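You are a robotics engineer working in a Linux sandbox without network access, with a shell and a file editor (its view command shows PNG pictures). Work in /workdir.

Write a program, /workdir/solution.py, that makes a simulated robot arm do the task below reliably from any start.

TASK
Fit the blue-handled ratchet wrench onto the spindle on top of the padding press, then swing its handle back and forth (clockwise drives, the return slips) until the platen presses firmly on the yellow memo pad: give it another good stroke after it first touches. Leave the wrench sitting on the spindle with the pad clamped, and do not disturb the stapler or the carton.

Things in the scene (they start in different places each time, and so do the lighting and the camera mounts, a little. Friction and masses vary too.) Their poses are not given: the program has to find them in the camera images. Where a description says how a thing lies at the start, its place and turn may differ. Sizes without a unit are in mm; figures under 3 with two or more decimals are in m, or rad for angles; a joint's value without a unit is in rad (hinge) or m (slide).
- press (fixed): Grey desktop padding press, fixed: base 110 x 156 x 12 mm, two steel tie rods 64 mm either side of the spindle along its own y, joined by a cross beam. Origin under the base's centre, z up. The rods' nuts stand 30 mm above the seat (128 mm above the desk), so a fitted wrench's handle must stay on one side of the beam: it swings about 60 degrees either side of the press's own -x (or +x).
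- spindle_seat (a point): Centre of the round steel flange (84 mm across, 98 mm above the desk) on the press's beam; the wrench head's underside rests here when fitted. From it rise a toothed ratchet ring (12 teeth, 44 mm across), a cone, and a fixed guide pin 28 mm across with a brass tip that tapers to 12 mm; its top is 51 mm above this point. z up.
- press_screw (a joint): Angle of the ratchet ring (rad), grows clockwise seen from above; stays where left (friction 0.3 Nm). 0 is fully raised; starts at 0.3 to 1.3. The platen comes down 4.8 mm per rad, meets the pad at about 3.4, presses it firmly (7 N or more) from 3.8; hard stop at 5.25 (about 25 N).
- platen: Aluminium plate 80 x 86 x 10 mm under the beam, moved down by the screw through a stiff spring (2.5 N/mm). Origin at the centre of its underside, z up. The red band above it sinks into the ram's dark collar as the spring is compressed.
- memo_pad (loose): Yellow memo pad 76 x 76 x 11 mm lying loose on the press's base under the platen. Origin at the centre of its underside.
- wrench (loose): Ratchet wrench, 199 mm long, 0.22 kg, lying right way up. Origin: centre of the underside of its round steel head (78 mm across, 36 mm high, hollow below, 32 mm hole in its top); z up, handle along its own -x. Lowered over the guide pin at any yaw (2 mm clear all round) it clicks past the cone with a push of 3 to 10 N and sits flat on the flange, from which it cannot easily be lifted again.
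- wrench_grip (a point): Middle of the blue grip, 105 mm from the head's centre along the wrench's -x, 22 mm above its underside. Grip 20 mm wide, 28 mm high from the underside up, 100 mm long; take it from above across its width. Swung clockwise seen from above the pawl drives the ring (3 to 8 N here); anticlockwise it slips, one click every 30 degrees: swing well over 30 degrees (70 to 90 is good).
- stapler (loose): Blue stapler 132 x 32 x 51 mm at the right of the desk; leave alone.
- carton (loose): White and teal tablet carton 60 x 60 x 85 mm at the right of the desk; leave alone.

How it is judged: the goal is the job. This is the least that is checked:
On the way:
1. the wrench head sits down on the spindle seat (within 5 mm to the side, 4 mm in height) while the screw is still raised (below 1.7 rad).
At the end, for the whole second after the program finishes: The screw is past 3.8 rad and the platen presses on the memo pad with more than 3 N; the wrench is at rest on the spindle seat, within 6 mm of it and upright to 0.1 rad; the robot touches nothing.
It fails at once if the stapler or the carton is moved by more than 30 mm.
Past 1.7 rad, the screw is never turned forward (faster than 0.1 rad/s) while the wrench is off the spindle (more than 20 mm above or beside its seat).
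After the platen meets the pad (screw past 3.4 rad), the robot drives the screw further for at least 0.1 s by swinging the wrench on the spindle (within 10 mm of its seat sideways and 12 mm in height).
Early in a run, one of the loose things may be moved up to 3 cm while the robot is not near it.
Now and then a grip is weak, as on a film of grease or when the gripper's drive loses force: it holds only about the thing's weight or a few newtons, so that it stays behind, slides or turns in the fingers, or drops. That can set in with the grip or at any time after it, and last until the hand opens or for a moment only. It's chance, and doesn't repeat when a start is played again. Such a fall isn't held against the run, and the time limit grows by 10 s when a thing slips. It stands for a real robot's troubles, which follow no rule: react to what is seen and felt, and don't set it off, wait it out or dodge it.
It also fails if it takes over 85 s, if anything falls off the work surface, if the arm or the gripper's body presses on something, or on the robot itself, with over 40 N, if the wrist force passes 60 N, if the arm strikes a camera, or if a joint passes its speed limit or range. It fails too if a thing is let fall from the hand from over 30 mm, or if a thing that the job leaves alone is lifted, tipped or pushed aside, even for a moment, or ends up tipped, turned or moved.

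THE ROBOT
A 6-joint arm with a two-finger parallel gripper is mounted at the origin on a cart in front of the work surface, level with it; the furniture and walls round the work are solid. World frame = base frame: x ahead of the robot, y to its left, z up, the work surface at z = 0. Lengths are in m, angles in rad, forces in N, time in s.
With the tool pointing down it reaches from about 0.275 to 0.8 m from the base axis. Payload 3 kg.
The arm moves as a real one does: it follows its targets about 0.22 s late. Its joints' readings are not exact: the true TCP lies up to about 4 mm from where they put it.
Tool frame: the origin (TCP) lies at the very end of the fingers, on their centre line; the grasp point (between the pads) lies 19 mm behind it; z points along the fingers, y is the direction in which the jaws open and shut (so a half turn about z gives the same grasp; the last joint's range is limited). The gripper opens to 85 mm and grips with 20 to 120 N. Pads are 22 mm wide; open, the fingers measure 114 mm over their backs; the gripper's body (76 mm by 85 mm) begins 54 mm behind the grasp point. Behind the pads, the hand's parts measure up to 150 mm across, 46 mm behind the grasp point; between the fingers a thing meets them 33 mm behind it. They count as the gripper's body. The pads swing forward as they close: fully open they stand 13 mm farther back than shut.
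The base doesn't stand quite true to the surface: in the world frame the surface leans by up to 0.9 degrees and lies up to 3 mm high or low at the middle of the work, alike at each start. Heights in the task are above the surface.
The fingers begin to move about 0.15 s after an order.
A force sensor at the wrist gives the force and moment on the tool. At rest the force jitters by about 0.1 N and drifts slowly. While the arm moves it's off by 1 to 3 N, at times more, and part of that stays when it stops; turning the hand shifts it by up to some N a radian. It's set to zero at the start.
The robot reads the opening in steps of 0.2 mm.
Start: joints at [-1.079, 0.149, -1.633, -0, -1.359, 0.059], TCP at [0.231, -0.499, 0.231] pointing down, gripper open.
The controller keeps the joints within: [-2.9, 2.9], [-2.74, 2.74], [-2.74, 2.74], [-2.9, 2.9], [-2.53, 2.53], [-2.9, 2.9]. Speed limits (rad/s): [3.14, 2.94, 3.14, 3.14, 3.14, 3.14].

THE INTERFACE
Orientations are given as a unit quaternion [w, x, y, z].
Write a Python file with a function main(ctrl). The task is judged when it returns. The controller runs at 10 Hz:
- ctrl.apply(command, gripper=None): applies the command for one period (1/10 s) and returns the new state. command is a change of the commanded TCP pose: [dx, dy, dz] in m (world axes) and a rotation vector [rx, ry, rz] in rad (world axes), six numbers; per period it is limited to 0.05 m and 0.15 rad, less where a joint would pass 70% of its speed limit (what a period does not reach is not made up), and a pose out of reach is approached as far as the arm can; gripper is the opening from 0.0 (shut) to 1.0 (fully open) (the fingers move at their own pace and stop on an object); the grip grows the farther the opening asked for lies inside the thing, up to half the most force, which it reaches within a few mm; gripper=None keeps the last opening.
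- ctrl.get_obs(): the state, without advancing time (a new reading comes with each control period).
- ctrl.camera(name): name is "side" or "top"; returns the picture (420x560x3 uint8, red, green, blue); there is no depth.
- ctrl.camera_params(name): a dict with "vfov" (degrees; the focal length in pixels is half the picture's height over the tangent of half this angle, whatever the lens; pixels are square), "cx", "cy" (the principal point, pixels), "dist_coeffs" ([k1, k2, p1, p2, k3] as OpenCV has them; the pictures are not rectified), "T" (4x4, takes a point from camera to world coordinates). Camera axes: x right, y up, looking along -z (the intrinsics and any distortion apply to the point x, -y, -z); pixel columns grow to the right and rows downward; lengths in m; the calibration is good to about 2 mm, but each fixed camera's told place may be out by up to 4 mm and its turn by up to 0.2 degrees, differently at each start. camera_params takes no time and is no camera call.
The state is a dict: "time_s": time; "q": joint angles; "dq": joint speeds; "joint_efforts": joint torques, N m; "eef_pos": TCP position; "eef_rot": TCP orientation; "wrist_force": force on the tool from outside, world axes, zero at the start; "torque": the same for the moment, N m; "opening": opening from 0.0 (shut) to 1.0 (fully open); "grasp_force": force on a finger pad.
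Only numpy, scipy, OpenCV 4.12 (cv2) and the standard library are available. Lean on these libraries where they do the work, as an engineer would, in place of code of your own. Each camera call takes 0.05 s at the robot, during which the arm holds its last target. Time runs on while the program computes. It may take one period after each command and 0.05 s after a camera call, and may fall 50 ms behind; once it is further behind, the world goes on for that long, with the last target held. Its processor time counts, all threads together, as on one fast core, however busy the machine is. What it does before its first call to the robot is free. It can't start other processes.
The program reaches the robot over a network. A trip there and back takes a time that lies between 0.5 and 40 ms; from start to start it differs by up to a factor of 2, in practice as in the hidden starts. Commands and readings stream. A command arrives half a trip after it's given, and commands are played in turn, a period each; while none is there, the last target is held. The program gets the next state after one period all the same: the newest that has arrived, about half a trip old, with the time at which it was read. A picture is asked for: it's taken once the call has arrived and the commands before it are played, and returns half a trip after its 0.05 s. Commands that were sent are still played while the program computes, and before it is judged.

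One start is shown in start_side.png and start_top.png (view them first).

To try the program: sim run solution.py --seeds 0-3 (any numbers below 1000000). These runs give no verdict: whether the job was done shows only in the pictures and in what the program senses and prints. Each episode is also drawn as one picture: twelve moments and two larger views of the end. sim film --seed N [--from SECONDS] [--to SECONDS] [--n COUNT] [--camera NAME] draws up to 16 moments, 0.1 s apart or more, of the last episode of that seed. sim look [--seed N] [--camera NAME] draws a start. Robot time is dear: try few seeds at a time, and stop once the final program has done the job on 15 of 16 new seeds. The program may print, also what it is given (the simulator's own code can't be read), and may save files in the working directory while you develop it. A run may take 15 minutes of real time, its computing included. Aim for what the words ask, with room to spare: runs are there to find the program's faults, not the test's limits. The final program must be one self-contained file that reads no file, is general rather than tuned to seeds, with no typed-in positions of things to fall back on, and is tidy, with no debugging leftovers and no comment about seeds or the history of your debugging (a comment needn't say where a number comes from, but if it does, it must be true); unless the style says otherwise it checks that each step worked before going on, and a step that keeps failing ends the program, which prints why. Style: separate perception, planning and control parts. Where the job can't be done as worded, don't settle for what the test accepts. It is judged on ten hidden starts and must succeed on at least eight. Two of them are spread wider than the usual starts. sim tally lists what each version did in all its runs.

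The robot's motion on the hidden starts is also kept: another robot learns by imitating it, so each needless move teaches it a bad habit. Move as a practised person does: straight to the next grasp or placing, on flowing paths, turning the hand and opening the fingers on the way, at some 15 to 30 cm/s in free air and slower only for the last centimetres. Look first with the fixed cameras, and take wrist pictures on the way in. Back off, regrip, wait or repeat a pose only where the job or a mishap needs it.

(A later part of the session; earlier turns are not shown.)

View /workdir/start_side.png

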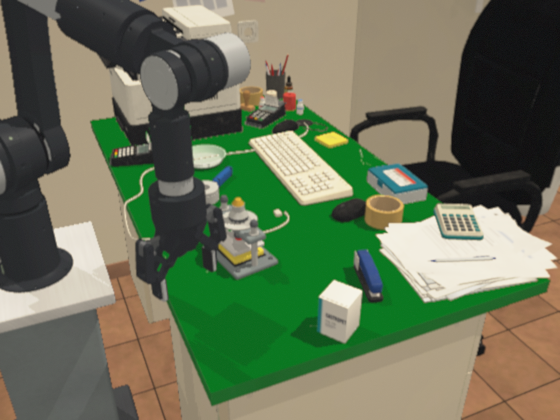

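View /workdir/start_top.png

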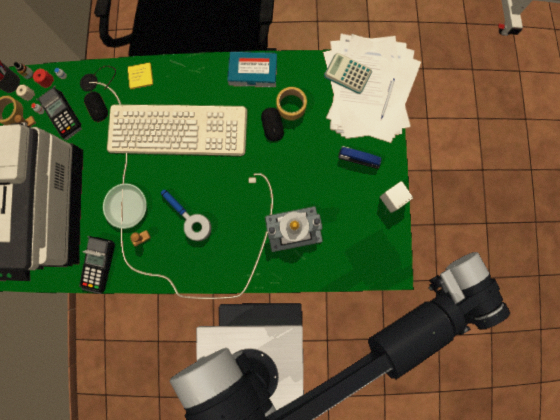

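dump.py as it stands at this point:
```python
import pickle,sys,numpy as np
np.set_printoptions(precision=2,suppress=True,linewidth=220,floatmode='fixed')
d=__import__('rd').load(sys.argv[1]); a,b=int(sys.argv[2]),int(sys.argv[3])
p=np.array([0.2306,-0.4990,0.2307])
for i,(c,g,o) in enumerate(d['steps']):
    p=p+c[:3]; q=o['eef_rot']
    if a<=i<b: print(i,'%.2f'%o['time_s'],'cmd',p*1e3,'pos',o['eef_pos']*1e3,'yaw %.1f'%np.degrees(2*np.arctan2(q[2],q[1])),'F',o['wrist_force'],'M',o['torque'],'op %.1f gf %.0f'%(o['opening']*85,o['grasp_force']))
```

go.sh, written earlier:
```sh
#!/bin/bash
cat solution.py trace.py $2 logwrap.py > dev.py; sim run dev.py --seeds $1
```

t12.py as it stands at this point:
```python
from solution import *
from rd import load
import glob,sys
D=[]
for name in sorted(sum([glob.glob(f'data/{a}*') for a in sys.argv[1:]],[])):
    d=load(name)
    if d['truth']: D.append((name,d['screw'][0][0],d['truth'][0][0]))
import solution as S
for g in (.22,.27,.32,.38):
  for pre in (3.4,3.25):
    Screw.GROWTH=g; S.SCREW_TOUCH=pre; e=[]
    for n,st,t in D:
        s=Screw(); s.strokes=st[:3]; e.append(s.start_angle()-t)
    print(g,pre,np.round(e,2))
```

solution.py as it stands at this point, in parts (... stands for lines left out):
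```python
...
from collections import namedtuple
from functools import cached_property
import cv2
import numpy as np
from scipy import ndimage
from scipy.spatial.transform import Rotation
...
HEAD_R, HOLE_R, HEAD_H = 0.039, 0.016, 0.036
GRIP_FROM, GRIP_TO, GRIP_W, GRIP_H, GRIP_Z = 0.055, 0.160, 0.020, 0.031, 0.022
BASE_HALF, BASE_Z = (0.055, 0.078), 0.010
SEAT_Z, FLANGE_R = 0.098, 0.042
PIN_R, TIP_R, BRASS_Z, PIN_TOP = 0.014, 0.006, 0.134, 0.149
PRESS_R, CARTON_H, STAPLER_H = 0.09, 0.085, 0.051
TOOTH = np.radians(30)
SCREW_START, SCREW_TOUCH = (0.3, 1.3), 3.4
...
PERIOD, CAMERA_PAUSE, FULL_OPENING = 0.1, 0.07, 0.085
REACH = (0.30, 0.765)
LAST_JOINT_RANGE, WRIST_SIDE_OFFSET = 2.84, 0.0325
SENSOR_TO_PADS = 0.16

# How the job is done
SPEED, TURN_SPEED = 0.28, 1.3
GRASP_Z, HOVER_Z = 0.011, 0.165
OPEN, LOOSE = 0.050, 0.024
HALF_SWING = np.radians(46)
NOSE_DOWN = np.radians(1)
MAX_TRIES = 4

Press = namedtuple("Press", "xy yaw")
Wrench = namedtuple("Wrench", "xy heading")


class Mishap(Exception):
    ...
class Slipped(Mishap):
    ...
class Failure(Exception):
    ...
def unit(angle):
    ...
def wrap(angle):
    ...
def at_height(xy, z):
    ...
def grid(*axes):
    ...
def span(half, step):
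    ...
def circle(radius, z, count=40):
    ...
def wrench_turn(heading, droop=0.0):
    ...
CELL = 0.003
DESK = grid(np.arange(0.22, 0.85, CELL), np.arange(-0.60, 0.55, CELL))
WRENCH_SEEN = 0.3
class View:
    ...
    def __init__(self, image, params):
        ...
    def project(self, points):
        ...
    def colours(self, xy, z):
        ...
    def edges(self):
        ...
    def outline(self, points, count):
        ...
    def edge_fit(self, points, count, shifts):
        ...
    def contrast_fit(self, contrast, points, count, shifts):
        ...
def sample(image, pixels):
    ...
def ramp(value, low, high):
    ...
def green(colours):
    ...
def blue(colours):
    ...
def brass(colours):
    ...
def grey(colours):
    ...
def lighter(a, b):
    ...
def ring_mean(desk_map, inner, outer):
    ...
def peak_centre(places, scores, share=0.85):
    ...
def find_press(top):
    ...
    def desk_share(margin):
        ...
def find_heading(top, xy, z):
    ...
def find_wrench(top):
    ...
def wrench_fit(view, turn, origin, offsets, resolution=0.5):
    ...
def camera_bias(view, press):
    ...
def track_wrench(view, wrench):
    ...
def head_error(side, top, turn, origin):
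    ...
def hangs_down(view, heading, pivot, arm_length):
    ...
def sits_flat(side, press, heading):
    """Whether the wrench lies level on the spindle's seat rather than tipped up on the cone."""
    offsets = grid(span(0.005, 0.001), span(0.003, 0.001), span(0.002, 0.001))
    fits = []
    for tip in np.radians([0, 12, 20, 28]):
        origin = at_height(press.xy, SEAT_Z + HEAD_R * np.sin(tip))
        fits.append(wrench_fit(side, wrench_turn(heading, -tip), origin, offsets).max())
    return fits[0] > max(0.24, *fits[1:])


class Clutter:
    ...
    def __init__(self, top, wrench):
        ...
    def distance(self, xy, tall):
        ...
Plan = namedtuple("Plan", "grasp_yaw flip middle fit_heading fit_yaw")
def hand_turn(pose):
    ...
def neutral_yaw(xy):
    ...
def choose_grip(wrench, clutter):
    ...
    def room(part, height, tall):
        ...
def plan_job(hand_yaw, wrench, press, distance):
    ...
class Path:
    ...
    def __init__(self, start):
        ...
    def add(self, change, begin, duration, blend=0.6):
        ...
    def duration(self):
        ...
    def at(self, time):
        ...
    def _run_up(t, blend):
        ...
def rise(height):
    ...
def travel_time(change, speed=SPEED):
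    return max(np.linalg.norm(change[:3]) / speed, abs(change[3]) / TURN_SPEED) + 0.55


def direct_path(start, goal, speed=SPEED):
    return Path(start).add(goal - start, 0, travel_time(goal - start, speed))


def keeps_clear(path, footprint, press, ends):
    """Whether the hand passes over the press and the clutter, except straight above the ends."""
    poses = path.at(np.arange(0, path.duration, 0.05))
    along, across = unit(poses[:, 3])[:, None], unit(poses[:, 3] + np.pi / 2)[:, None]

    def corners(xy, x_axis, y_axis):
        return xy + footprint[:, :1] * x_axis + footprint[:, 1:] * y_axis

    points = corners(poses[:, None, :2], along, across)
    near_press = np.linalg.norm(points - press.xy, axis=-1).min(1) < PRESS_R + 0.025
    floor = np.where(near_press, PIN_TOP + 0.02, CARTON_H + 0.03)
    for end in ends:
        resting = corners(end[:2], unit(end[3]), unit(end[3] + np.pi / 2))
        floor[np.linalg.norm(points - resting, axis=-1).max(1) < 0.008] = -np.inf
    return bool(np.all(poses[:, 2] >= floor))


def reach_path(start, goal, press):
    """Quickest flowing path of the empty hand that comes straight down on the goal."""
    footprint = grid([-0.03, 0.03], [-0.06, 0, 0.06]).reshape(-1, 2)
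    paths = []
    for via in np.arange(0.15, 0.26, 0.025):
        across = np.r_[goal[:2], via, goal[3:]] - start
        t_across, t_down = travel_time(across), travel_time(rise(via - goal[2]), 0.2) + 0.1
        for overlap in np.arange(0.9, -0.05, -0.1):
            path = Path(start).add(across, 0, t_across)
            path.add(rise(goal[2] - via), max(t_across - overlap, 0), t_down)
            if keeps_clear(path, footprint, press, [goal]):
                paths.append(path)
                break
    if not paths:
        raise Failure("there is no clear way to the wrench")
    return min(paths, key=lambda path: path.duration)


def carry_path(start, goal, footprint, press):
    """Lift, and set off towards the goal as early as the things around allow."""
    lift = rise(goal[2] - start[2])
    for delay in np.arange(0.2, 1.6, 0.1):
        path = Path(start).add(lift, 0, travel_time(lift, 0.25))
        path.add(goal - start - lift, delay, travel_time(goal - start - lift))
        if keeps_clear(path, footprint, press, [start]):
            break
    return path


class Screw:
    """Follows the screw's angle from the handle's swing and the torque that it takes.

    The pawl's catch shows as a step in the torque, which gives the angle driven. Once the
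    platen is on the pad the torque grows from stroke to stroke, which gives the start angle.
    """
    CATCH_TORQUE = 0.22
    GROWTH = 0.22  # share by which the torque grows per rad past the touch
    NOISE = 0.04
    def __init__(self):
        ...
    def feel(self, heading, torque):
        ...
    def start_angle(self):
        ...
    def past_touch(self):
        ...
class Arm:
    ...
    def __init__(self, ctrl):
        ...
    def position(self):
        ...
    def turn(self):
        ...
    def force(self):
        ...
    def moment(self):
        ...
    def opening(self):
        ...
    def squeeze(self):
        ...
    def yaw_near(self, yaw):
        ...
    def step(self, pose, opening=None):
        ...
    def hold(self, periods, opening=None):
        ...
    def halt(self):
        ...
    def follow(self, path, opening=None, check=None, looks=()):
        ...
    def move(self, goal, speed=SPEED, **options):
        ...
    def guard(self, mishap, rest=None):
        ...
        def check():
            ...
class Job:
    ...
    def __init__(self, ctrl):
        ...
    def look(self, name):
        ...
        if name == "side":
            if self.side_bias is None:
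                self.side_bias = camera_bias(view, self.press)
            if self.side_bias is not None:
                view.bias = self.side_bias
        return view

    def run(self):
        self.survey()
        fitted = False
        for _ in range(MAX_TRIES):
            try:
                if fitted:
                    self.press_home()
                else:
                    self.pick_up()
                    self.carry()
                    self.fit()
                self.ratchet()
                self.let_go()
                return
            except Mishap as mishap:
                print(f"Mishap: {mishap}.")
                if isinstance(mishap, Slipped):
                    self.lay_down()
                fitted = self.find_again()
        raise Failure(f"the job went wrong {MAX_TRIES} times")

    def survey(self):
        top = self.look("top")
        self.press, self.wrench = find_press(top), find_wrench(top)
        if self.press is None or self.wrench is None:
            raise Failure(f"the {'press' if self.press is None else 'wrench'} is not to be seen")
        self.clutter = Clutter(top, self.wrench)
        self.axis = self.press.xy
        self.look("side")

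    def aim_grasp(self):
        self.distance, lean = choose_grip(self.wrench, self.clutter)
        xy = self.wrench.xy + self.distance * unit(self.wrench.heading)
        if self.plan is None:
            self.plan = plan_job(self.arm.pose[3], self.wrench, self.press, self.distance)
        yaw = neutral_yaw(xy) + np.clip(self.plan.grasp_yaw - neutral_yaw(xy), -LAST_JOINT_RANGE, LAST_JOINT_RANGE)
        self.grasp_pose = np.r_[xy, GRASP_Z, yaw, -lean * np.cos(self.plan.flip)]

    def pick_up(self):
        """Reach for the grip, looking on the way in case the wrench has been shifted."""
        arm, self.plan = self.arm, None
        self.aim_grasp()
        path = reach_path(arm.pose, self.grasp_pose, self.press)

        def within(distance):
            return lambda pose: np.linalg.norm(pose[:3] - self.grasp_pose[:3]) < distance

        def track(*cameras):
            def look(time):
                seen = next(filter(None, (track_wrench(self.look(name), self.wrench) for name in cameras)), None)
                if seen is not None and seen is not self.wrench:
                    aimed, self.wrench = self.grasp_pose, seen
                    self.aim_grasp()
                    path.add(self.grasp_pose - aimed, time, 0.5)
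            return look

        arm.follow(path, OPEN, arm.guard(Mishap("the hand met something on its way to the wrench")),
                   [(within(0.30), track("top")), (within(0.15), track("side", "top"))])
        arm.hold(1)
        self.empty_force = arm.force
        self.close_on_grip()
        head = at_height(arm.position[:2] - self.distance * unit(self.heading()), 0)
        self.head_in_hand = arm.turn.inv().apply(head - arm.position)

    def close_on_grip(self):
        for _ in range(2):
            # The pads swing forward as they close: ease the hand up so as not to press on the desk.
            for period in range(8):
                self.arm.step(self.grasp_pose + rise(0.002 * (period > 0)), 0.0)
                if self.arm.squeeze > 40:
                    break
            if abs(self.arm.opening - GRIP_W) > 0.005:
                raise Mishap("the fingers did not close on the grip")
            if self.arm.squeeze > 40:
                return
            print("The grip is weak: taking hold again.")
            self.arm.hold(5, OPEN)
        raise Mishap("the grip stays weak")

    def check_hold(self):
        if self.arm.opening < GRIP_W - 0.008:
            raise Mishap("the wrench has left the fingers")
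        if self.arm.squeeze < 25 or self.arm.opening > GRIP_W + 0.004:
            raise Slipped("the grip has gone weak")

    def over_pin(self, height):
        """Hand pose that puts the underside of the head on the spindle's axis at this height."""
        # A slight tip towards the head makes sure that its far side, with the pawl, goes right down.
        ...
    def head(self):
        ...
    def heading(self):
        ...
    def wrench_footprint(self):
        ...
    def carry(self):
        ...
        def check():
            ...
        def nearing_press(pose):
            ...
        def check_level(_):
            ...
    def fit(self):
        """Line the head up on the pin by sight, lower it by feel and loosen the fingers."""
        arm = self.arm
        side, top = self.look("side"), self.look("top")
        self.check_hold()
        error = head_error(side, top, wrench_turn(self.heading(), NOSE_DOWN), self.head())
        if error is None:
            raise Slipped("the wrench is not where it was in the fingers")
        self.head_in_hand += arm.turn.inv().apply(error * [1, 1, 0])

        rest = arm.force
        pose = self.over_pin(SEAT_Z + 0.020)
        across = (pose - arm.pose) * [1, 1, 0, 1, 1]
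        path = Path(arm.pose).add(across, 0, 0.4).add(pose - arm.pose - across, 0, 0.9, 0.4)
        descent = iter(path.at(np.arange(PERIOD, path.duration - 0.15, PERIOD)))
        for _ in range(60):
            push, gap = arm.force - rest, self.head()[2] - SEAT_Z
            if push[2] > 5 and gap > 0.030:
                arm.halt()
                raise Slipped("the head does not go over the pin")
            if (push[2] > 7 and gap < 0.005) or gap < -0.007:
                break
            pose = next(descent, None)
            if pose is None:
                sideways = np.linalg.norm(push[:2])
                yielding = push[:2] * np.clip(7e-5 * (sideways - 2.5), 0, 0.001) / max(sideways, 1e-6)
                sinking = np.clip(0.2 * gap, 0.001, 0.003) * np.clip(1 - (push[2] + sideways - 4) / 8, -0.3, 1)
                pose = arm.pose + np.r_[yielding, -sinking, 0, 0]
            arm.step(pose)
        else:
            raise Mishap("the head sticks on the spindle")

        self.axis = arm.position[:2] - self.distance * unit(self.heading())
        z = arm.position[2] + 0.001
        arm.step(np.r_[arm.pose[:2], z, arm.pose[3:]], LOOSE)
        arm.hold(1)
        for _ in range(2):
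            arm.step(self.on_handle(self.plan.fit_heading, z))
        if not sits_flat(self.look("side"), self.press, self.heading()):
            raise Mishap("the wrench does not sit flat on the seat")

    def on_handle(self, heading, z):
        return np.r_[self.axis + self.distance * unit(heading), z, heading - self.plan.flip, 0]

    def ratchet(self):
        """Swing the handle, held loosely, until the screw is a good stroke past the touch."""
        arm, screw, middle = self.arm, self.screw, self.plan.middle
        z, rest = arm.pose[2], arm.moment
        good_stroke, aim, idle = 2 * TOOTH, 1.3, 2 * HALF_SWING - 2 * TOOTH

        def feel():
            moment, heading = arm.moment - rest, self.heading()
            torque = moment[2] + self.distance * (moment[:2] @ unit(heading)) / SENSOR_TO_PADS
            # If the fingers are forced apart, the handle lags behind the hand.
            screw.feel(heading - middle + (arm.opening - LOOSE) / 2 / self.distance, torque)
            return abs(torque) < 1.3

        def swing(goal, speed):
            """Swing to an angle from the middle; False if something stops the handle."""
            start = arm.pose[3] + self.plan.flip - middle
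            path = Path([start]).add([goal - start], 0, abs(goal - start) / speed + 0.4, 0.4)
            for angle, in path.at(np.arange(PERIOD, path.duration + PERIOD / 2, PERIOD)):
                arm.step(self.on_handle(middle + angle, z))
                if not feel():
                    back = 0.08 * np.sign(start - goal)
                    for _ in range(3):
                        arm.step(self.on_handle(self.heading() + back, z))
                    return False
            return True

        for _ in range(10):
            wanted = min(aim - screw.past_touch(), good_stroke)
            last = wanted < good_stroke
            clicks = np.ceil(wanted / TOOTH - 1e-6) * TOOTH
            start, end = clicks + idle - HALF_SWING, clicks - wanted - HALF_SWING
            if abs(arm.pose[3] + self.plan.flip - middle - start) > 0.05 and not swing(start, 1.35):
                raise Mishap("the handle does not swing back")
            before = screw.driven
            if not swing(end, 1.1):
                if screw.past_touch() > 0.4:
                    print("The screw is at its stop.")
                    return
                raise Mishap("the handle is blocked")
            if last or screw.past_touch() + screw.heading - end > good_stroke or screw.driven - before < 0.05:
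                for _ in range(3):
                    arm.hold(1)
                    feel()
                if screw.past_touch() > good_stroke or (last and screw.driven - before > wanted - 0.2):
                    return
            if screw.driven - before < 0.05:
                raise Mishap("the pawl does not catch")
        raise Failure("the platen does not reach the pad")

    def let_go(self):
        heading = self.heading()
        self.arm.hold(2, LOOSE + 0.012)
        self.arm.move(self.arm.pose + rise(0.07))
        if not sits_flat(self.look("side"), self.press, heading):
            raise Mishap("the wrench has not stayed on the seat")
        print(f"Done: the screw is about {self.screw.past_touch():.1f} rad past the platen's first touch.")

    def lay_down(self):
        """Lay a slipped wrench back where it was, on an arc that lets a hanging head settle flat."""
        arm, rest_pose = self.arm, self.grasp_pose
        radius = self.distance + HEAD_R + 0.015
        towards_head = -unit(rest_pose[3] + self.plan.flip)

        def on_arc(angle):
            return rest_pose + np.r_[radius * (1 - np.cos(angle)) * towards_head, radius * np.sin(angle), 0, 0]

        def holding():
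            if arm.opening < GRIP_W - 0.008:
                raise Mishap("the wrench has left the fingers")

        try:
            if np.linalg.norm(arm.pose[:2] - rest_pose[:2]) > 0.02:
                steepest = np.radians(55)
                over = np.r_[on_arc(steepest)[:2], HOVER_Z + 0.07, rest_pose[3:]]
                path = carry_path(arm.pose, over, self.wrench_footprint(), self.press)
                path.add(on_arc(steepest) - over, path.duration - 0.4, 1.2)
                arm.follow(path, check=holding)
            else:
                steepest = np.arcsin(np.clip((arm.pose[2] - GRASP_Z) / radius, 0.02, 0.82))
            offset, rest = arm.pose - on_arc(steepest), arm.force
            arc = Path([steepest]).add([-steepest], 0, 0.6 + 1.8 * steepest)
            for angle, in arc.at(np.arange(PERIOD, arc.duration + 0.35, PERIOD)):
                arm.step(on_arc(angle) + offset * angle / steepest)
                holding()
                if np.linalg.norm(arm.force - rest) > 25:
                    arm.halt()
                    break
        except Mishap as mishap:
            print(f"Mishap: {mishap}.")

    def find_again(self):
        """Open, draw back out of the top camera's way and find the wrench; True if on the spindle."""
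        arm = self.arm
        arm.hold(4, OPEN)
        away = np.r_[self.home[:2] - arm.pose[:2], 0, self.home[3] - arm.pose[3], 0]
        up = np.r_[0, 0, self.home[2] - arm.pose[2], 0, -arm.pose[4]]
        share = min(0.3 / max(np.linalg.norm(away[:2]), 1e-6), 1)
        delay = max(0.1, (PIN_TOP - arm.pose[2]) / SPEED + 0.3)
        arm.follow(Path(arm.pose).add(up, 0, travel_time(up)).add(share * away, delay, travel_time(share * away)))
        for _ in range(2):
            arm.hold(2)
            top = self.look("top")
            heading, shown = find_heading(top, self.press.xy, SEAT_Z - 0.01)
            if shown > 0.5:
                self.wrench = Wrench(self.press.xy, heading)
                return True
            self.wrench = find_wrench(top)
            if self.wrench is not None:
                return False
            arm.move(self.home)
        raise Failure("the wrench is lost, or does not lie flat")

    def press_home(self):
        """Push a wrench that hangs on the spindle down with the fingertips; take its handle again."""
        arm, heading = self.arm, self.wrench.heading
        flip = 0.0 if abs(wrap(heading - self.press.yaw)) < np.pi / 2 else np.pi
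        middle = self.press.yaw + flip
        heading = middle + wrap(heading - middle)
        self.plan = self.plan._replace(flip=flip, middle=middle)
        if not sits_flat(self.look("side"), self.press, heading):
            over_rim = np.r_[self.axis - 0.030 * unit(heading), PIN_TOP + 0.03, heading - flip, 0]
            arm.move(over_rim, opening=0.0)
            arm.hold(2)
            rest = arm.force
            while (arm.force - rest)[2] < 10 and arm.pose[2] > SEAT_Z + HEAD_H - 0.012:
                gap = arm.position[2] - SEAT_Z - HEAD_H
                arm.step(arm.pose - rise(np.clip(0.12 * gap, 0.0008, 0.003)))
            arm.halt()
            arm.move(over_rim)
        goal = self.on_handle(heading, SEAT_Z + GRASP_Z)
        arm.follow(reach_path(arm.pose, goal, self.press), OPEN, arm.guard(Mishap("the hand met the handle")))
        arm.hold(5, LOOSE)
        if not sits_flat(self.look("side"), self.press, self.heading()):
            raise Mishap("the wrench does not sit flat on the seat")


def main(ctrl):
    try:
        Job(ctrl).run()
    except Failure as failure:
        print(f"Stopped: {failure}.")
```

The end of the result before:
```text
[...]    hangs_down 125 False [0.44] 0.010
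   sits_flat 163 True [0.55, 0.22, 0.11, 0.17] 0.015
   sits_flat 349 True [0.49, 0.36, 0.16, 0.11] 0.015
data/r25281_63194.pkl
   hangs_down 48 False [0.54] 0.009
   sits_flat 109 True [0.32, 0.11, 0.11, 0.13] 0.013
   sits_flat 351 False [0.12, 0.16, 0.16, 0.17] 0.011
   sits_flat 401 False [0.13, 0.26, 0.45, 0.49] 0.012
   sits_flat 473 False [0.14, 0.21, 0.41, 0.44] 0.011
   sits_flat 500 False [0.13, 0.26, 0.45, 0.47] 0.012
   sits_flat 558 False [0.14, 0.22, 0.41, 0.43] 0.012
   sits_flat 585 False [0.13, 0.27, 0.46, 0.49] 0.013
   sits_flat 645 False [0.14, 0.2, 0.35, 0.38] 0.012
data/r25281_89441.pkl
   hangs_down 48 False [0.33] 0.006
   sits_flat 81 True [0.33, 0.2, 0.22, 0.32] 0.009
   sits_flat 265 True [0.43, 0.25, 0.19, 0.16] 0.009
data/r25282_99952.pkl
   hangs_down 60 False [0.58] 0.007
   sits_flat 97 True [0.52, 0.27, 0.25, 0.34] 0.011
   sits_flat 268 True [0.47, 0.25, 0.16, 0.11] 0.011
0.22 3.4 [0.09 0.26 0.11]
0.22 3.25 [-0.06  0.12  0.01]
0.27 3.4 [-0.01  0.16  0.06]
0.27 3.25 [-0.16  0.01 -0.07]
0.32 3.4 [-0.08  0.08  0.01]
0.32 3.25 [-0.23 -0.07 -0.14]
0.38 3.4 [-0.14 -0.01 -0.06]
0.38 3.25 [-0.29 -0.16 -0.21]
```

```bash
cd /workdir; python3 - <<'E'
exec(open('ed.py').read())
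rep("GROWTH = 0.22","GROWTH = 0.32")
rep("return fits[0] > max(0.24, *fits[1:])","return fits[0] > max(0.2, max(fits) - 0.08)")
rep("MAX_TRIES = 4","MAX_TRIES = 5")
rep("def keeps_clear(path, footprint, press, ends):","def keeps_clear(path, footprint, press, end, sag=0.0):")
rep("except straight above the ends.","except straight above the pose end.")
between("    floor = np.where(near_press","def reach_path",'''    floor = sag + np.where(near_press, PIN_TOP + 0.02, CARTON_H + 0.03)
    above_end = np.linalg.norm(points - corners(end[:2], unit(end[3]), unit(end[3] + np.pi / 2)), axis=-1).max(1) < 0.008
    return bool(np.all(above_end | (poses[:, 2] >= floor)))


''')
rep("press, [goal])","press, goal)"); rep("press, [start])","press, start, sag)")
rep("def carry_path(start, goal, footprint, press):","def carry_path(start, goal, footprint, press, sag=0.0):")
between("    def run(self):","    def survey",'''    def run(self):
        self.survey()
        resume = self.reach
        steps = [self.reach, self.grasp, self.carry, self.fit, self.ratchet, self.let_go]
        for _ in range(MAX_TRIES):
            try:
                if resume == self.press_home:
                    self.press_home()
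                    resume = self.ratchet
                for step in steps[steps.index(resume):]:
                    step()
                return
            except Mishap as mishap:
                print(f"Mishap: {mishap}.")
                resume = self.lay_down() if isinstance(mishap, Slipped) else self.find_again()
        raise Failure(f"the job went wrong {MAX_TRIES} times")

''')
rep("def pick_up(self):","def reach(self):")
between("        arm.hold(1)\n        self.empty_force","    def check_hold",'''        arm.hold(1)

    def grasp(self):
        arm = self.arm
        self.empty_force = arm.force
        for period in range(8):
            # The pads swing forward as they close: ease the hand up so as not to press on the desk.
            arm.step(self.grasp_pose + rise(0.002 * (period > 0)), 0.0)
            if arm.squeeze > 40:
                break
        if abs(arm.opening - GRIP_W) > 0.005:
            raise Mishap("the fingers did not close on the grip")
        self.check_hold()
        head = at_height(arm.position[:2] - self.distance * unit(self.heading()), 0)
        self.head_in_hand = arm.turn.inv().apply(head - arm.position)

''')
rep('''        pose = self.over_pin(SEAT_Z + 0.020)
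''','''        pose = self.over_pin(SEAT_Z + 0.020)
        self.axis = pose[:2] - self.distance * unit(self.plan.fit_heading)
''')
rep("np.clip(7e-5 * (sideways - 2.5), 0, 0.001)","np.clip(1.6e-4 * (sideways - 2.3), 0, 0.001)")
rep("np.clip(1 - (push[2] + sideways - 4) / 8, -0.3, 1)","np.clip(1 - (push[2] + sideways - 4) / 10, -0.3, 1)")
between("        def swing(goal, speed):","                if not feel():",'''        def swing(goal, speed, swept, heights):
            """Swing to an angle from the middle, at heights that go with the angle swept.

            Returns False if something stops the handle.
            """
            start = arm.pose[3] + self.plan.flip - middle
            path = Path([start]).add([goal - start], 0, abs(goal - start) / speed + 0.4, 0.4)
            for angle, in path.at(np.arange(PERIOD, path.duration + PERIOD / 2, PERIOD)):
                height = np.interp(abs(angle - start), [0, *swept], [arm.pose[2] if not swept[0] else z_start(), *heights])
''')
between("    def ratchet(self):","    def let_go",'''    def ratchet(self):
        """Swing the handle, held loosely, until the screw is a good stroke past the touch.

        The wrench is all but balanced on the flange's edge, and a handle that is dragged down
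        lifts the pawl off its ring. So the hand rises a little whenever it bears on the
        handle, and sinks again in the idle start of each driving stroke.
        """
        arm, screw = self.arm, self.screw
        z, rest = arm.pose[2], arm.moment
        idle = 2 * HALF_SWING - GOOD_STROKE
        for _ in range(10):
            wanted = min(FINAL_TURN - screw.past_touch(), GOOD_STROKE)
            clicks = np.ceil(wanted / TOOTH - 1e-6) * TOOTH
            start, end = clicks + idle - HALF_SWING, clicks - wanted - HALF_SWING
            if not self.swing([start], [z + 0.004], 1.35, rest):
                raise Mishap("the handle does not swing back")
            before = screw.driven
            if not self.swing([start - 0.1, start - 0.45, end], z + np.array([0.004, -0.004, -0.004 + 0.004 * wanted]),
                              1.1, rest):
                if screw.past_touch() < 0.4:
                    raise Mishap("the handle is blocked")
                print("The screw is at its stop.")
                return
            last = wanted < GOOD_STROKE or screw.past_touch() + screw.heading - end > GOOD_STROKE
            if last or screw.driven - before < 0.05:
                for _ in range(3):
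                    arm.hold(1)
                    self.feel_handle(rest)
                if screw.driven - before < 0.05:
                    raise Mishap("the pawl does not catch")
                if last and (screw.driven - before > wanted - 0.2 or screw.past_touch() > GOOD_STROKE):
                    return
        raise Failure("the platen does not reach the pad")

    def swing(self, angles, heights, speed, rest):
        """Swing the handle through angles from the middle of its range; False if it is stopped."""
        arm, middle = self.arm, self.plan.middle
        start = arm.pose[3] + self.plan.flip - middle
        change = angles[-1] - start
        if abs(change) < 0.05:
            return True
        swept, heights = np.abs(np.r_[start, angles] - start), np.r_[arm.pose[2], heights]
        path = Path([0]).add([change], 0, abs(change) / speed + 0.4, 0.4)
        for angle, in path.at(np.arange(PERIOD, path.duration + PERIOD / 2, PERIOD)):
            z = np.interp(abs(angle), swept, heights)
            arm.step(self.on_handle(middle + start + angle, z))
            if abs(self.feel_handle(rest)) > JAM_TORQUE:
                eased = self.on_handle(self.heading() - 0.08 * np.sign(change), z)
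                for _ in range(3):
                    arm.step(eased)
                return False
        return True

    def feel_handle(self, rest):
        """Torque about the spindle, from the wrist's moment, which is steadier than its force."""
        moment, heading = self.arm.moment - rest, self.heading()
        torque = moment[2] + self.distance * (moment[:2] @ unit(heading)) / SENSOR_TO_PADS
        lag = (self.arm.opening - LOOSE) / 2 / self.distance  # if the fingers are forced apart
        self.screw.feel(heading - self.plan.middle + lag, torque)
        return torque

''')
rep("NOSE_DOWN = np","GOOD_STROKE, FINAL_TURN = 2 * TOOTH, 1.3  # screw turn in one stroke; aim past the touch\nJAM_TORQUE = 1.3\nNOSE_DOWN = np")
between("    def lay_down","def main",'''    def lay_down(self):
        """Lay a slipped wrench back where it was and open; returns the step to go on with.

        The hand comes down on an arc that lets a hanging head settle flat without jamming.
        """
        arm, goal = self.arm, self.grasp_pose
        radius, steepest = self.distance + HEAD_R + 0.015, np.radians(55)
        towards_head = -unit(goal[3] + self.plan.flip)
        barely_lifted = arm.pose[2] < GRASP_Z + 0.04

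        def on_arc(angle):
            return goal + np.r_[radius * (1 - np.cos(angle)) * towards_head, radius * np.sin(angle), 0, 0]

        try:
            if np.linalg.norm(arm.pose[:2] - goal[:2]) > 0.02:
                over = np.r_[on_arc(steepest)[:2], HOVER_Z + 0.08, goal[3:]]
                path = carry_path(arm.pose, over, self.wrench_footprint(), self.press, sag=0.07)
                arm.follow(path.add(on_arc(steepest) - over, path.duration - 0.4, 1.2), check=self.check_present)
            else:
                steepest = np.arcsin(np.clip((arm.pose[2] - GRASP_Z) / radius, 0.02, np.sin(steepest)))
            offset = arm.pose - on_arc(steepest)
            arc = Path([steepest]).add([-steepest], 0, 0.3 + 2.2 * steepest)
            for angle, in arc.at(np.arange(PERIOD, arc.duration + 0.25, PERIOD)):
                arm.step(on_arc(angle) + offset * angle / steepest)
                self.check_present()
                if np.linalg.norm(arm.force - self.empty_force) > 30:
                    arm.halt()
                    return self.find_again()
        except Mishap as mishap:
            print(f"Mishap: {mishap}.")
            return self.find_again()
        arm.hold(4, OPEN)
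        if barely_lifted:
            return self.grasp
        arm.move(arm.pose + rise(0.13))
        laid = Wrench(goal[:2] + self.distance * towards_head, goal[3] + self.plan.flip)
        self.wrench = track_wrench(self.look("side"), laid)
        return self.find_again() if self.wrench is None else self.reach

    def find_again(self):
        """Open, draw back out of the top camera's way and look; returns the step to go on with."""
        arm = self.arm
        arm.hold(3, OPEN)
        away = np.r_[self.home[:2] - arm.pose[:2], 0, self.home[3] - arm.pose[3], 0]
        away *= min(0.4 / max(np.linalg.norm(away[:2]), 1e-6), 1)
        up = np.r_[0, 0, self.home[2] - arm.pose[2], 0, -arm.pose[4]]
        delay = max(0.1, (PIN_TOP - arm.pose[2]) / SPEED + 0.3)
        arm.follow(Path(arm.pose).add(up, 0, travel_time(up)).add(away, delay, travel_time(away)))
        while True:
            top = self.look("top")
            heading, shown = find_heading(top, self.press.xy, SEAT_Z - 0.01)
            if shown > 0.7:
                self.wrench = Wrench(self.press.xy, heading)
                return self.press_home
            self.wrench = find_wrench(top)
            if self.wrench is not None:
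                return self.reach
            if np.allclose(arm.pose, self.home, atol=1e-3):
                raise Failure("the wrench is lost, or does not lie flat")
            arm.move(self.home)

    def press_home(self):
        """Push a wrench that hangs on the spindle down with the fingertips; take its handle again."""
        arm, heading = self.arm, self.wrench.heading
        flip = 0.0 if abs(wrap(heading - self.press.yaw)) < np.pi / 2 else np.pi
        middle = self.press.yaw + flip
        heading = middle + wrap(heading - middle)
        self.plan = self.plan._replace(flip=flip, middle=middle)

        def over_rim(z):
            """Over the raised side of the head, which moves outwards as it comes down."""
            radius = np.interp(z, [PIN_TOP - 0.007, PIN_TOP + 0.016], [0.032, 0.018])
            return np.r_[self.axis - radius * unit(heading), z, heading - flip, 0]

        if not sits_flat(self.look("side"), self.press, heading):
            arm.move(over_rim(PIN_TOP + 0.035), opening=0.0)
            arm.hold(2)
            rest = arm.force
            for _ in range(40):
                push, gap = arm.force - rest, arm.position[2] - SEAT_Z - HEAD_H
                if (push[2] > 7 and gap < 0.008) or gap < -0.008 or np.linalg.norm(push) > 22:
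                    break
                arm.step(over_rim(arm.pose[2] - np.clip(0.12 * gap, 0.0008, 0.003)))
            arm.halt()
            arm.move(np.r_[arm.pose[:2], PIN_TOP + 0.03, arm.pose[3:]])
        goal = self.on_handle(heading, SEAT_Z + GRASP_Z)
        arm.follow(reach_path(arm.pose, goal, self.press), OPEN, arm.guard(Mishap("the hand met the handle")))
        arm.hold(5, LOOSE)
        if not sits_flat(self.look("side"), self.press, self.heading()):
            raise Mishap("the wrench does not sit flat on the seat")


''')
rep('''    def check_hold(self):
        if self.arm.opening < GRIP_W - 0.008:
            raise Mishap("the wrench has left the fingers")
''','''    def check_present(self):
        if self.arm.opening < GRIP_W - 0.008:
            raise Mishap("the wrench has left the fingers")

    def check_hold(self):
        self.check_present()
''')
save()
E
python3 -c "import solution"; ./go.sh 4 hardstop.py | grep -v find_
```

```text
seed 4: ran (29.39 s, 0.07 s of it while the program computed)
  peaks (forces smoothed over 0.04 s; joint_speed as a share of its limit): {'wrist_N': 16.72, 'joint_speed': 0.5}
  printed:
    log /workdir/data/r26255_63194.pkl
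    [0 0.2s] plan_job (array([ 0.4925,  3.1416,  2.929 ,  2.1262, -1.0154]), np.float64(0.08))
    [10 1.3s] track_wrench ('top', array([0., 0.]), [0.79])
    [16 2.0s] track_wrench ('side', array([0., 0.]), [0.61])
    [48 5.3s] hangs_down (False, [0.53])
    [60 6.6s] head_error (array([ 0.0012, -0.0073, -0.0004]), [0.6, 0.39])
    [83 9.0s] sits_flat (np.True_, [0.35, 0.11, 0.12, 0.13])
    [83 9.0s] seat gap 0.0001 off [-0.0007  0.0013] grasp [ 0.589  -0.2733  0.011   0.4925  0.    ]
    [221 22.8s] start 0.88 driven 3.73
    [221 22.8s]    1.06 [0.58 0.59 0.59 0.57 0.56 0.54 0.53 0.52 0.51 0.48 0.47]
    [221 22.8s]    2.11 [0.6  0.6  0.58 0.58 0.55 0.54 0.55 0.53 0.47 0.48 0.47]
    [221 22.8s]    3.16 [0.58 0.61 0.62 0.62 0.62 0.61 0.61 0.58 0.59 0.58 0.59]
    [221 22.8s]    3.72 [0.68 0.74 0.74 0.72 0.7  0.7  0.69]
    [263 27.0s] TRUTH start 1.07 est 0.88 final 4.80 [[4.029  4.0739 4.1189 4.1638 4.2086 4.2539]
     [0.7217 0.688  0.7182 0.7167 0.9503 1.2501]]
    [273 28.1s] sits_flat (np.True_, [0.3, 0.2, 0.22, 0.18])
    [273 28.1s] Done: the screw is about 1.6 rad past the platen's first touch.
seed 4 drawn, picture: /workdir/pics/film_16_4.png
1 run
```

```bash
cd /workdir; sed -i 's/GROWTH = 0.32/GROWTH = 0.27/' solution.py; ./go.sh 6-10 hardstop.py | grep -v "find_\|^ *\[0\.[0-9 .]*\]\]"; python3 dump.py r26255_63194 83 150 | cut -c1-10,40-
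```

```text
seed 6: ran (29.42 s, 0.07 s of it while the program computed)
  peaks (forces smoothed over 0.04 s; joint_speed as a share of its limit): {'wrist_N': 20.54, 'joint_speed': 0.48}
  printed:
    log /workdir/data/r26296_86618.pkl
    [0 0.2s] plan_job (array([-0.2645,  3.1416,  3.0757,  2.2729, -0.8687]), np.float64(0.08))
    [12 1.5s] track_wrench ('top', array([0., 0.]), [0.84])
    [18 2.2s] track_wrench ('side', array([0., 0.]), [0.61])
    [46 5.1s] hangs_down (False, [0.31])
    [58 6.4s] head_error (array([ 0.0016,  0.0014, -0.0018]), [0.62, 0.56])
    [81 8.8s] sits_flat (np.True_, [0.44, 0.23, 0.14, 0.23])
    [81 8.8s] seat gap -0.0005 off [-0.0006 -0.0002] grasp [ 0.4516 -0.0788  0.011  -0.2645  0.    ]
    [220 22.7s] start 1.22 driven 3.49
    [220 22.7s]    0.75 [0.63 0.64 0.65 0.65 0.64 0.61 0.56 0.54 0.56]
    [220 22.7s]    1.80 [0.56 0.64 0.64 0.65 0.66 0.67 0.63 0.62 0.59 0.54 0.55]
    [220 22.7s]    2.85 [0.59 0.64 0.68 0.69 0.71 0.72 0.75 0.69 0.68 0.7  0.69]
    [220 22.7s]    3.48 [0.7  0.8  0.81 0.81 0.8  0.78 0.8 ]
    [263 27.0s] TRUTH start 1.35 est 1.22 final 4.84 [[3.7505 3.7953 3.8402 3.8851 3.9299 3.9748]
    [273 28.1s] sits_flat (np.True_, [0.44, 0.32, 0.2, 0.14])
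    [273 28.1s] Done: the screw is about 1.7 rad past the platen's first touch.
seed 7: ran (31.38 s, 0.07 s of it while the program computed)
  peaks (forces smoothed over 0.04 s; joint_speed as a share of its limit): {'wrist_N': 36.83, 'joint_speed': 0.36}
  printed:
    log /workdir/data/r26296_63671.pkl
    [0 0.2s] plan_job (array([ 0.8904,  0.    , -0.14  ,  0.6629,  0.6629]), np.float64(0.08))
    [21 2.4s] track_wrench ('top', array([0., 0.]), [0.49])
    [27 3.1s] track_wrench ('side', array([0., 0.]), [0.52])
    [54 5.8s] hangs_down (False, [0.6])
    [65 7.1s] head_error (array([-0.0133, -0.0084,  0.0001]), [0.63, 0.56])
    [92 9.9s] sits_flat (np.True_, [0.55, 0.3, 0.22, 0.37])
    [92 9.9s] seat gap -0.0037 off [-0.0022  0.0019] grasp [ 0.4742  0.1917  0.011   0.8904 -0.    ]
    [250 25.7s] start 0.17 driven 4.56
    [250 25.7s]    0.73 [0.6  0.68 0.74 0.83 0.95 1.02 1.1  1.13]
    [250 25.7s]    1.78 [0.51 0.51 0.49 0.59 0.6  0.63 0.7  0.81 0.91 0.96 1.  ]
    [250 25.7s]    2.84 [0.51 0.51 0.49 0.59 0.62 0.62 0.73 0.81 0.92 0.98 1.02 1.03]
    [250 25.7s]    3.87 [0.54 0.56 0.56 0.66 0.71 0.7  0.79 0.92 0.86 1.06 1.09]
    [250 25.7s]    4.55 [0.65 0.66 0.68 0.77 0.8  0.78 0.84 0.93]
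    [283 29.0s] TRUTH start 0.75 est 0.17 final 5.31 [[4.5678 4.3805 4.4262 4.4711 4.5157 4.5607]
    [293 30.1s] sits_flat (np.True_, [0.51, 0.27, 0.19, 0.13])
    [293 30.1s] Done: the screw is about 1.3 rad past the platen's first touch.
seed 8: ran (33.34 s, 0.06 s of it while the program computed)
  peaks (forces smoothed over 0.04 s; joint_speed as a share of its limit): {'wrist_N': 17.5, 'joint_speed': 0.57}
  printed:
    log /workdir/data/r26296_89506.pkl
    [0 0.2s] plan_job (array([ 1.0449,  3.1416,  3.2849,  2.482 , -0.6595]), np.float64(0.08))
    [11 1.4s] track_wrench ('top', array([0., 0.]), [0.77])
    [17 2.0s] track_wrench ('side', array([ 0.0148, -0.0015]), [0.59])
    [41 4.5s] hangs_down (np.False_, [0.12, 0.04, 0.12, 0.04, 0.05])
    [58 6.4s] head_error (array([ 0.0095, -0.0056, -0.0004]), [0.54, 0.65])
    [82 8.9s] sits_flat (np.True_, [0.46, 0.22, 0.19, 0.23])
    [82 8.9s] seat gap -0.0032 off [-0.0021  0.001 ] grasp [ 0.5602 -0.1885  0.011   1.0449  0.    ]
    [223 23.0s] start 0.15 driven 4.49
    [223 23.0s]    1.46 [0.64 0.56 0.56 0.55 0.55 0.5  0.48 0.48 0.48 0.47 0.46 0.44 0.44]
    [223 23.0s]    2.51 [0.54 0.53 0.53 0.5  0.45 0.48 0.49 0.51 0.47 0.45 0.44]
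    [223 23.0s]    3.55 [0.55 0.54 0.54 0.49 0.47 0.47 0.49 0.52 0.5  0.48 0.49]
    [223 23.0s]    4.47 [0.58 0.6  0.59 0.62 0.59 0.57 0.58 0.59 0.59 0.56 0.58]
    [303 31.0s] TRUTH start 0.15 est 0.15 final 4.64 [[5.1495 5.1495 5.0124 5.0653 5.1142 5.1612]
    [313 32.0s] sits_flat (np.True_, [0.47, 0.34, 0.25, 0.17])
    [313 32.0s] Done: the screw is about 1.8 rad past the platen's first touch.
seed 9: ran (29.28 s, 0.06 s of it while the program computed)
  peaks (forces smoothed over 0.04 s; joint_speed as a share of its limit): {'wrist_N': 47.18, 'joint_speed': 0.51}
  printed:
    log /workdir/data/r26296_63462.pkl
    [0 0.2s] plan_job (array([-1.1132,  0.    ,  0.1336,  0.9364,  0.9364]), np.float64(0.12500000000000006))
    [17 2.0s] track_wrench ('top', array([0.0192, 0.0079]), [0.78])
    [25 2.9s] track_wrench ('side', array([0., 0.]), [0.57])
    [54 5.9s] hangs_down (False, [0.42])
    [69 7.6s] head_error (array([ 0.0082, -0.0074,  0.0002]), [0.58, 0.53])
    [95 10.3s] sits_flat (np.True_, [0.52, 0.27, 0.2, 0.36])
    [95 10.3s] seat gap -0.0032 off [-0.0003  0.0011] grasp [ 0.6497  0.0208  0.011  -1.1132 -0.    ]
    [217 22.5s] start 0.98 driven 3.67
    [217 22.5s]    0.98 [0.54 0.58 0.57 0.56 0.59 0.59 0.57 0.53 0.48 0.43 0.43]
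    [217 22.5s]    2.03 [0.58 0.6  0.62 0.6  0.61 0.59 0.61 0.6  0.55 0.5  0.45 0.43]
    [217 22.5s]    3.08 [0.59 0.61 0.62 0.61 0.63 0.66 0.66 0.67 0.61 0.57 0.54 0.52]
    [217 22.5s]    3.67 [0.67 0.73 0.75 0.74 0.73 0.7  0.71 0.72]
    [261 26.9s] TRUTH start 1.07 est 0.98 final 4.73 [[4.0129 4.0578 4.1029 4.1479 4.1929 4.2377]
    [271 28.0s] sits_flat (np.True_, [0.38, 0.19, 0.1, 0.07])
    [271 28.0s] Done: the screw is about 1.8 rad past the platen's first touch.
seed 10: ran (31.43 s, 0.05 s of it while the program computed)
  peaks (forces smoothed over 0.04 s; joint_speed as a share of its limit): {'wrist_N': 12.93, 'joint_speed': 0.46}
  printed:
    log /workdir/data/r26331_24433.pkl
    [0 0.2s] plan_job (array([-0.1239,  0.    , -0.186 ,  0.6168,  0.6168]), np.float64(0.09500000000000001))
    [10 1.3s] track_wrench ('top', array([0., 0.]), [0.76])
    [16 1.9s] track_wrench ('side', array([0., 0.]), [0.54])
    [49 5.3s] hangs_down (False, [0.34])
    [61 6.7s] head_error (array([ 0.0026, -0.0013, -0.0011]), [0.51, 0.47])
    [87 9.3s] sits_flat (np.True_, [0.29, 0.12, 0.1, 0.2])
    [87 9.3s] seat gap -0.0206 off [0.0005 0.0058] grasp [ 0.6091 -0.334   0.011  -0.1239 -0.3491]
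    [203 20.9s] start 1.17 driven 3.53
    [203 20.9s]    1.06 [0.52 0.56 0.54 0.55 0.49 0.48 0.47 0.45 0.42 0.38 0.37]
    [203 20.9s]    2.11 [0.49 0.56 0.56 0.53 0.5  0.5  0.49 0.49 0.45 0.42 0.41]
    [203 20.9s]    3.15 [0.5  0.55 0.6  0.58 0.57 0.57 0.57 0.57 0.54 0.51 0.51]
    [203 20.9s]    3.52 [0.59 0.59 0.53 0.55 0.54]
    [284 29.1s] TRUTH start 1.04 est 1.17 final 4.57 [[4.2224 4.2224 4.2224 4.1841 4.2295 4.2741]
    [294 30.1s] sits_flat (np.True_, [0.26, 0.13, 0.09, 0.17])
    [294 30.1s] Done: the screw is about 2.0 rad past the platen's first touch.
seed 6 drawn, picture: /workdir/pics/film_21_6.png
seed 7 drawn, picture: /workdir/pics/film_21_7.png
seed 8 drawn, picture: /workdir/pics/film_21_8.png
seed 9 drawn, picture: /workdir/pics/film_21_9.png
seed 10 drawn, picture: /workdir/pics/film_21_10.png
5 run
83 9.11 cm[569.01 206.59 111.48] yaw -58.1 F [ 0.29 -0.13  0.38] M [ 0.01 -0.01  0.00] op 24.0 gf 0
84 9.21 cm[568.82 206.19 111.24] yaw -58.1 F [0.52 0.67 0.91] M [ 0.08 -0.06 -0.00] op 24.0 gf 0
85 9.31 cm[567.83 205.29 111.50] yaw -57.2 F [0.84 0.43 0.00] M [ 0.02 -0.09  0.00] op 24.0 gf 0
86 9.41 cm[565.06 203.88 112.27] yaw -54.6 F [ 1.33  0.93 -0.11] M [ 0.00 -0.12 -0.02] op 24.0 gf 0
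87 9.51 cm[559.84 201.65 112.57] yaw -50.0 F [ 1.34 -0.49 -0.02] M [-0.01 -0.14 -0.02] op 24.0 gf 0
88 9.61 cm[552.91 197.85 112.86] yaw -43.6 F [ 1.65 -0.30 -0.43] M [ 0.03 -0.14 -0.01] op 24.0 gf 0
89 9.71 cm[546.59 191.05 113.38] yaw -36.6 F [0.43 0.11 2.16] M [ 0.00 -0.03  0.01] op 24.0 gf 0
90 9.81 cm[540.87 182.41 113.80] yaw -29.1 F [ 0.78 -0.74  0.34] M [-0.00 -0.02  0.02] op 24.0 gf 0
91 9.91 cm[536.44 172.97 114.25] yaw -21.5 F [-1.11  0.54  0.39] M [ 0.18  0.01 -0.01] op 24.0 gf 0
92 10.01 c [533.25 162.97 114.67] yaw -13.9 F [-0.13 -0.02  0.60] M [ 0.13  0.03 -0.01] op 24.0 gf 0
93 10.11 c [531.35 152.64 115.05] yaw -6.1 F [-2.36  2.73 -0.26] M [ 0.54  0.29 -0.00] op 24.0 gf 1
94 10.21 c [531.06 142.05 115.48] yaw 1.6 F [1.12 1.73 0.53] M [-0.01  0.00  0.00] op 24.0 gf 0
95 10.31 c [532.14 131.48 115.91] yaw 9.3 F [ 0.05  0.05 -0.65] M [ 0.08  0.09 -0.01] op 24.0 gf 0
96 10.41 c [534.35 121.38 116.10] yaw 16.8 F [-0.84  1.23 -1.56] M [0.08 0.10 0.01] op 24.0 gf 0
97 10.51 c [536.32 112.16 116.06] yaw 23.5 F [-1.98  0.55 -1.84] M [0.18 0.27 0.00] op 24.0 gf 1
98 10.61 c [537.81 105.21 116.13] yaw 28.5 F [ 0.07 -0.45 -0.69] M [-0.01 -0.02  0.01] op 24.0 gf 0
99 10.71 c [539.90 101.25 117.25] yaw 31.5 F [ 0.85 -0.40 -0.18] M [-0.01 -0.03  0.01] op 24.0 gf 0
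100 10.81 s [541.45  99.45 118.21] yaw 32.9 F [-0.03 -0.04 -0.24] M [0.06 0.10 0.01] op 24.0 gf 0
101 10.91 s [542.78  98.43 118.35] yaw 32.9 F [0.15 0.19 0.16] M [0.01 0.04 0.02] op 24.0 gf 0
102 11.01 s [542.97  98.42 118.26] yaw 30.9 F [0.45 0.63 0.42] M [ 0.01 -0.03  0.02] op 24.0 gf 0
103 11.11 s [542.78  99.46 118.25] yaw 27.0 F [ 0.53 -0.53  0.04] M [-0.05 -0.04  0.00] op 24.0 gf 0
104 11.21 s [541.19 104.46 117.62] yaw 22.0 F [ 0.25 -1.13  0.58] M [-0.12 -0.03  0.00] op 24.0 gf 0
105 11.31 s [538.90 111.72 115.56] yaw 16.3 F [ 0.07 -0.65  0.07] M [-0.08 -0.02  0.02] op 24.0 gf 0
106 11.41 s [537.07 119.90 114.68] yaw 10.3 F [-0.50 -0.95 -0.64] M [-0.29  0.15 -0.00] op 24.0 gf 1
107 11.51 s [535.68 127.50 114.55] yaw 4.1 F [ 5.38 -4.54  3.60] M [-1.03 -0.68  0.09] op 24.0 gf 3
108 11.61 s [533.76 135.08 112.64] yaw -2.2 F [ 2.46 -5.03  3.46] M [-0.96 -0.47  0.09] op 24.0 gf 3
109 11.71 s [534.29 143.60 112.08] yaw -8.5 F [-0.94 -4.29  4.61] M [-1.00  0.34  0.05] op 24.0 gf 3
110 11.81 s [536.24 152.34 112.07] yaw -14.7 F [-3.48 -4.88  5.05] M [-0.90  0.79  0.03] op 24.0 gf 3
111 11.91 s [538.80 160.65 112.36] yaw -21.0 F [-4.82 -5.24  3.86] M [-0.82  0.74  0.03] op 24.0 gf 3
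112 12.01 s [542.23 168.67 112.66] yaw -27.3 F [-3.75 -5.28  3.21] M [-0.74  0.75  0.04] op 24.0 gf 3
113 12.11 s [546.51 176.24 112.94] yaw -33.6 F [-3.97 -3.96  1.18] M [-0.63  0.80  0.03] op 24.0 gf 3
114 12.21 s [551.57 183.30 113.24] yaw -39.9 F [-5.21 -2.90  0.97] M [-0.53  0.86  0.02] op 24.0 gf 3
115 12.31 s [557.18 189.59 113.53] yaw -45.9 F [-5.89 -2.52  0.39] M [-0.44  0.88  0.03] op 24.0 gf 3
116 12.41 s [562.54 194.61 113.71] yaw -51.0 F [-4.31 -2.74 -0.40] M [-0.40  0.79  0.05] op 24.0 gf 2
117 12.51 s [566.61 197.96 113.77] yaw -54.6 F [-3.78 -2.72  0.38] M [-0.41  0.74  0.03] op 24.0 gf 2
118 12.61 s [568.84 199.67 113.76] yaw -56.6 F [-3.13 -2.30  0.07] M [-0.50  0.64  0.05] op 24.0 gf 2
119 12.71 s [569.94 200.85 114.06] yaw -57.5 F [-0.85 -5.56 -0.40] M [-1.00  0.18  0.08] op 24.0 gf 2
120 12.81 s [570.01 201.51 114.21] yaw -57.2 F [-0.69 -4.81 -0.13] M [-0.84  0.20  0.07] op 24.0 gf 2
121 12.91 s [569.23 201.33 113.92] yaw -54.8 F [-1.71  0.19  0.76] M [ 0.07  0.40 -0.01] op 24.0 gf 1
122 13.01 s [563.24 198.82 113.03] yaw -50.2 F [1.24 0.42 0.79] M [ 0.03 -0.03  0.00] op 24.0 gf 0
123 13.11 s [556.02 195.51 113.24] yaw -43.8 F [ 1.14  1.61 -1.01] M [ 0.05 -0.05  0.00] op 24.0 gf 0
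124 13.21 s [549.56 189.18 113.91] yaw -36.7 F [ 1.39  1.15 -1.06] M [ 0.02 -0.02 -0.00] op 24.0 gf 0
125 13.31 s [543.96 180.73 114.43] yaw -29.3 F [-0.23  1.10  0.61] M [ 0.03 -0.03 -0.01] op 24.0 gf 0
126 13.41 s [539.51 171.28 114.91] yaw -21.7 F [ 0.32  1.74 -0.86] M [ 0.07 -0.06  0.00] op 24.0 gf 0
127 13.51 s [536.28 161.27 115.31] yaw -14.0 F [-0.44  1.06  0.11] M [0.13 0.03 0.00] op 24.0 gf 0
128 13.61 s [534.33 150.92 115.69] yaw -6.3 F [ 0.27  1.17 -1.73] M [ 0.02 -0.04 -0.00] op 24.0 gf 0
129 13.71 s [534.04 140.25 116.17] yaw 1.4 F [-0.79  0.90 -0.18] M [0.11 0.04 0.00] op 24.0 gf 0
130 13.81 s [535.01 129.66 116.55] yaw 9.2 F [ 0.10 -0.25 -0.52] M [0.09 0.08 0.00] op 24.0 gf 0
131 13.91 s [537.20 119.47 116.73] yaw 16.7 F [-0.09  1.15 -1.11] M [0.09 0.10 0.01] op 24.0 gf 0
132 14.01 s [539.23 110.26 116.76] yaw 23.4 F [0.75 1.55 0.96] M [ 0.17 -0.15 -0.01] op 24.0 gf 0
133 14.11 s [540.61 103.18 116.76] yaw 28.3 F [ 1.69  0.98 -0.77] M [-0.02  0.01 -0.00] op 24.0 gf 0
134 14.21 s [542.67  99.24 117.86] yaw 31.3 F [ 0.87 -0.03  0.12] M [ 0.02 -0.03  0.00] op 24.0 gf 0
135 14.31 s [544.03  97.49 118.77] yaw 32.8 F [ 0.34  0.43 -0.66] M [0.03 0.01 0.01] op 24.0 gf 0
136 14.41 s [544.38  96.63 118.94] yaw 32.9 F [ 0.84  0.07 -0.09] M [ 0.03 -0.02  0.01] op 24.0 gf 0
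137 14.51 s [544.42  96.62 118.96] yaw 30.9 F [ 0.90 -0.63  0.86] M [-0.01 -0.02 -0.01] op 24.0 gf 0
138 14.61 s [544.16  97.99 118.98] yaw 26.9 F [ 0.75 -1.02  0.36] M [-0.03 -0.03  0.02] op 24.0 gf 0
139 14.71 s [542.51 103.43 117.54] yaw 21.9 F [-0.22  0.50 -0.45] M [-0.04 -0.01 -0.00] op 24.0 gf 0
140 14.81 s [539.99 110.78 115.31] yaw 16.3 F [ 0.22 -1.97  0.60] M [-0.09 -0.03  0.01] op 24.0 gf 0
141 14.91 s [538.28 119.06 114.52] yaw 10.2 F [ 1.28 -0.70 -1.29] M [-0.10  0.03  0.02] op 24.0 gf 0
142 15.01 s [536.62 127.21 114.45] yaw 4.1 F [ 4.60 -5.31  3.63] M [-0.90 -0.66  0.10] op 24.0 gf 3
143 15.11 s [534.73 134.90 112.71] yaw -2.2 F [ 2.58 -4.51  2.91] M [-0.97 -0.49  0.10] op 24.0 gf 3
144 15.21 s [535.33 143.37 112.22] yaw -8.5 F [-0.68 -5.62  4.58] M [-1.01  0.41  0.05] op 24.0 gf 3
145 15.31 s [537.29 152.11 112.21] yaw -14.8 F [-2.49 -5.00  4.11] M [-0.91  0.78  0.02] op 24.0 gf 3
146 15.41 s [539.85 160.45 112.47] yaw -21.1 F [-3.12 -5.46  3.26] M [-0.84  0.74  0.03] op 24.0 gf 3
147 15.51 s [543.30 168.45 112.74] yaw -27.4 F [-3.94 -4.00  2.03] M [-0.73  0.75  0.03] op 24.0 gf 3
148 15.61 s [547.58 176.02 113.01] yaw -33.7 F [-3.93 -3.33  1.34] M [-0.65  0.77  0.04] op 24.0 gf 3
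149 15.71 s [552.64 183.06 113.31] yaw -39.9 F [-4.68 -4.30  1.21] M [-0.54  0.86  0.04] op 24.0 gf 3
```

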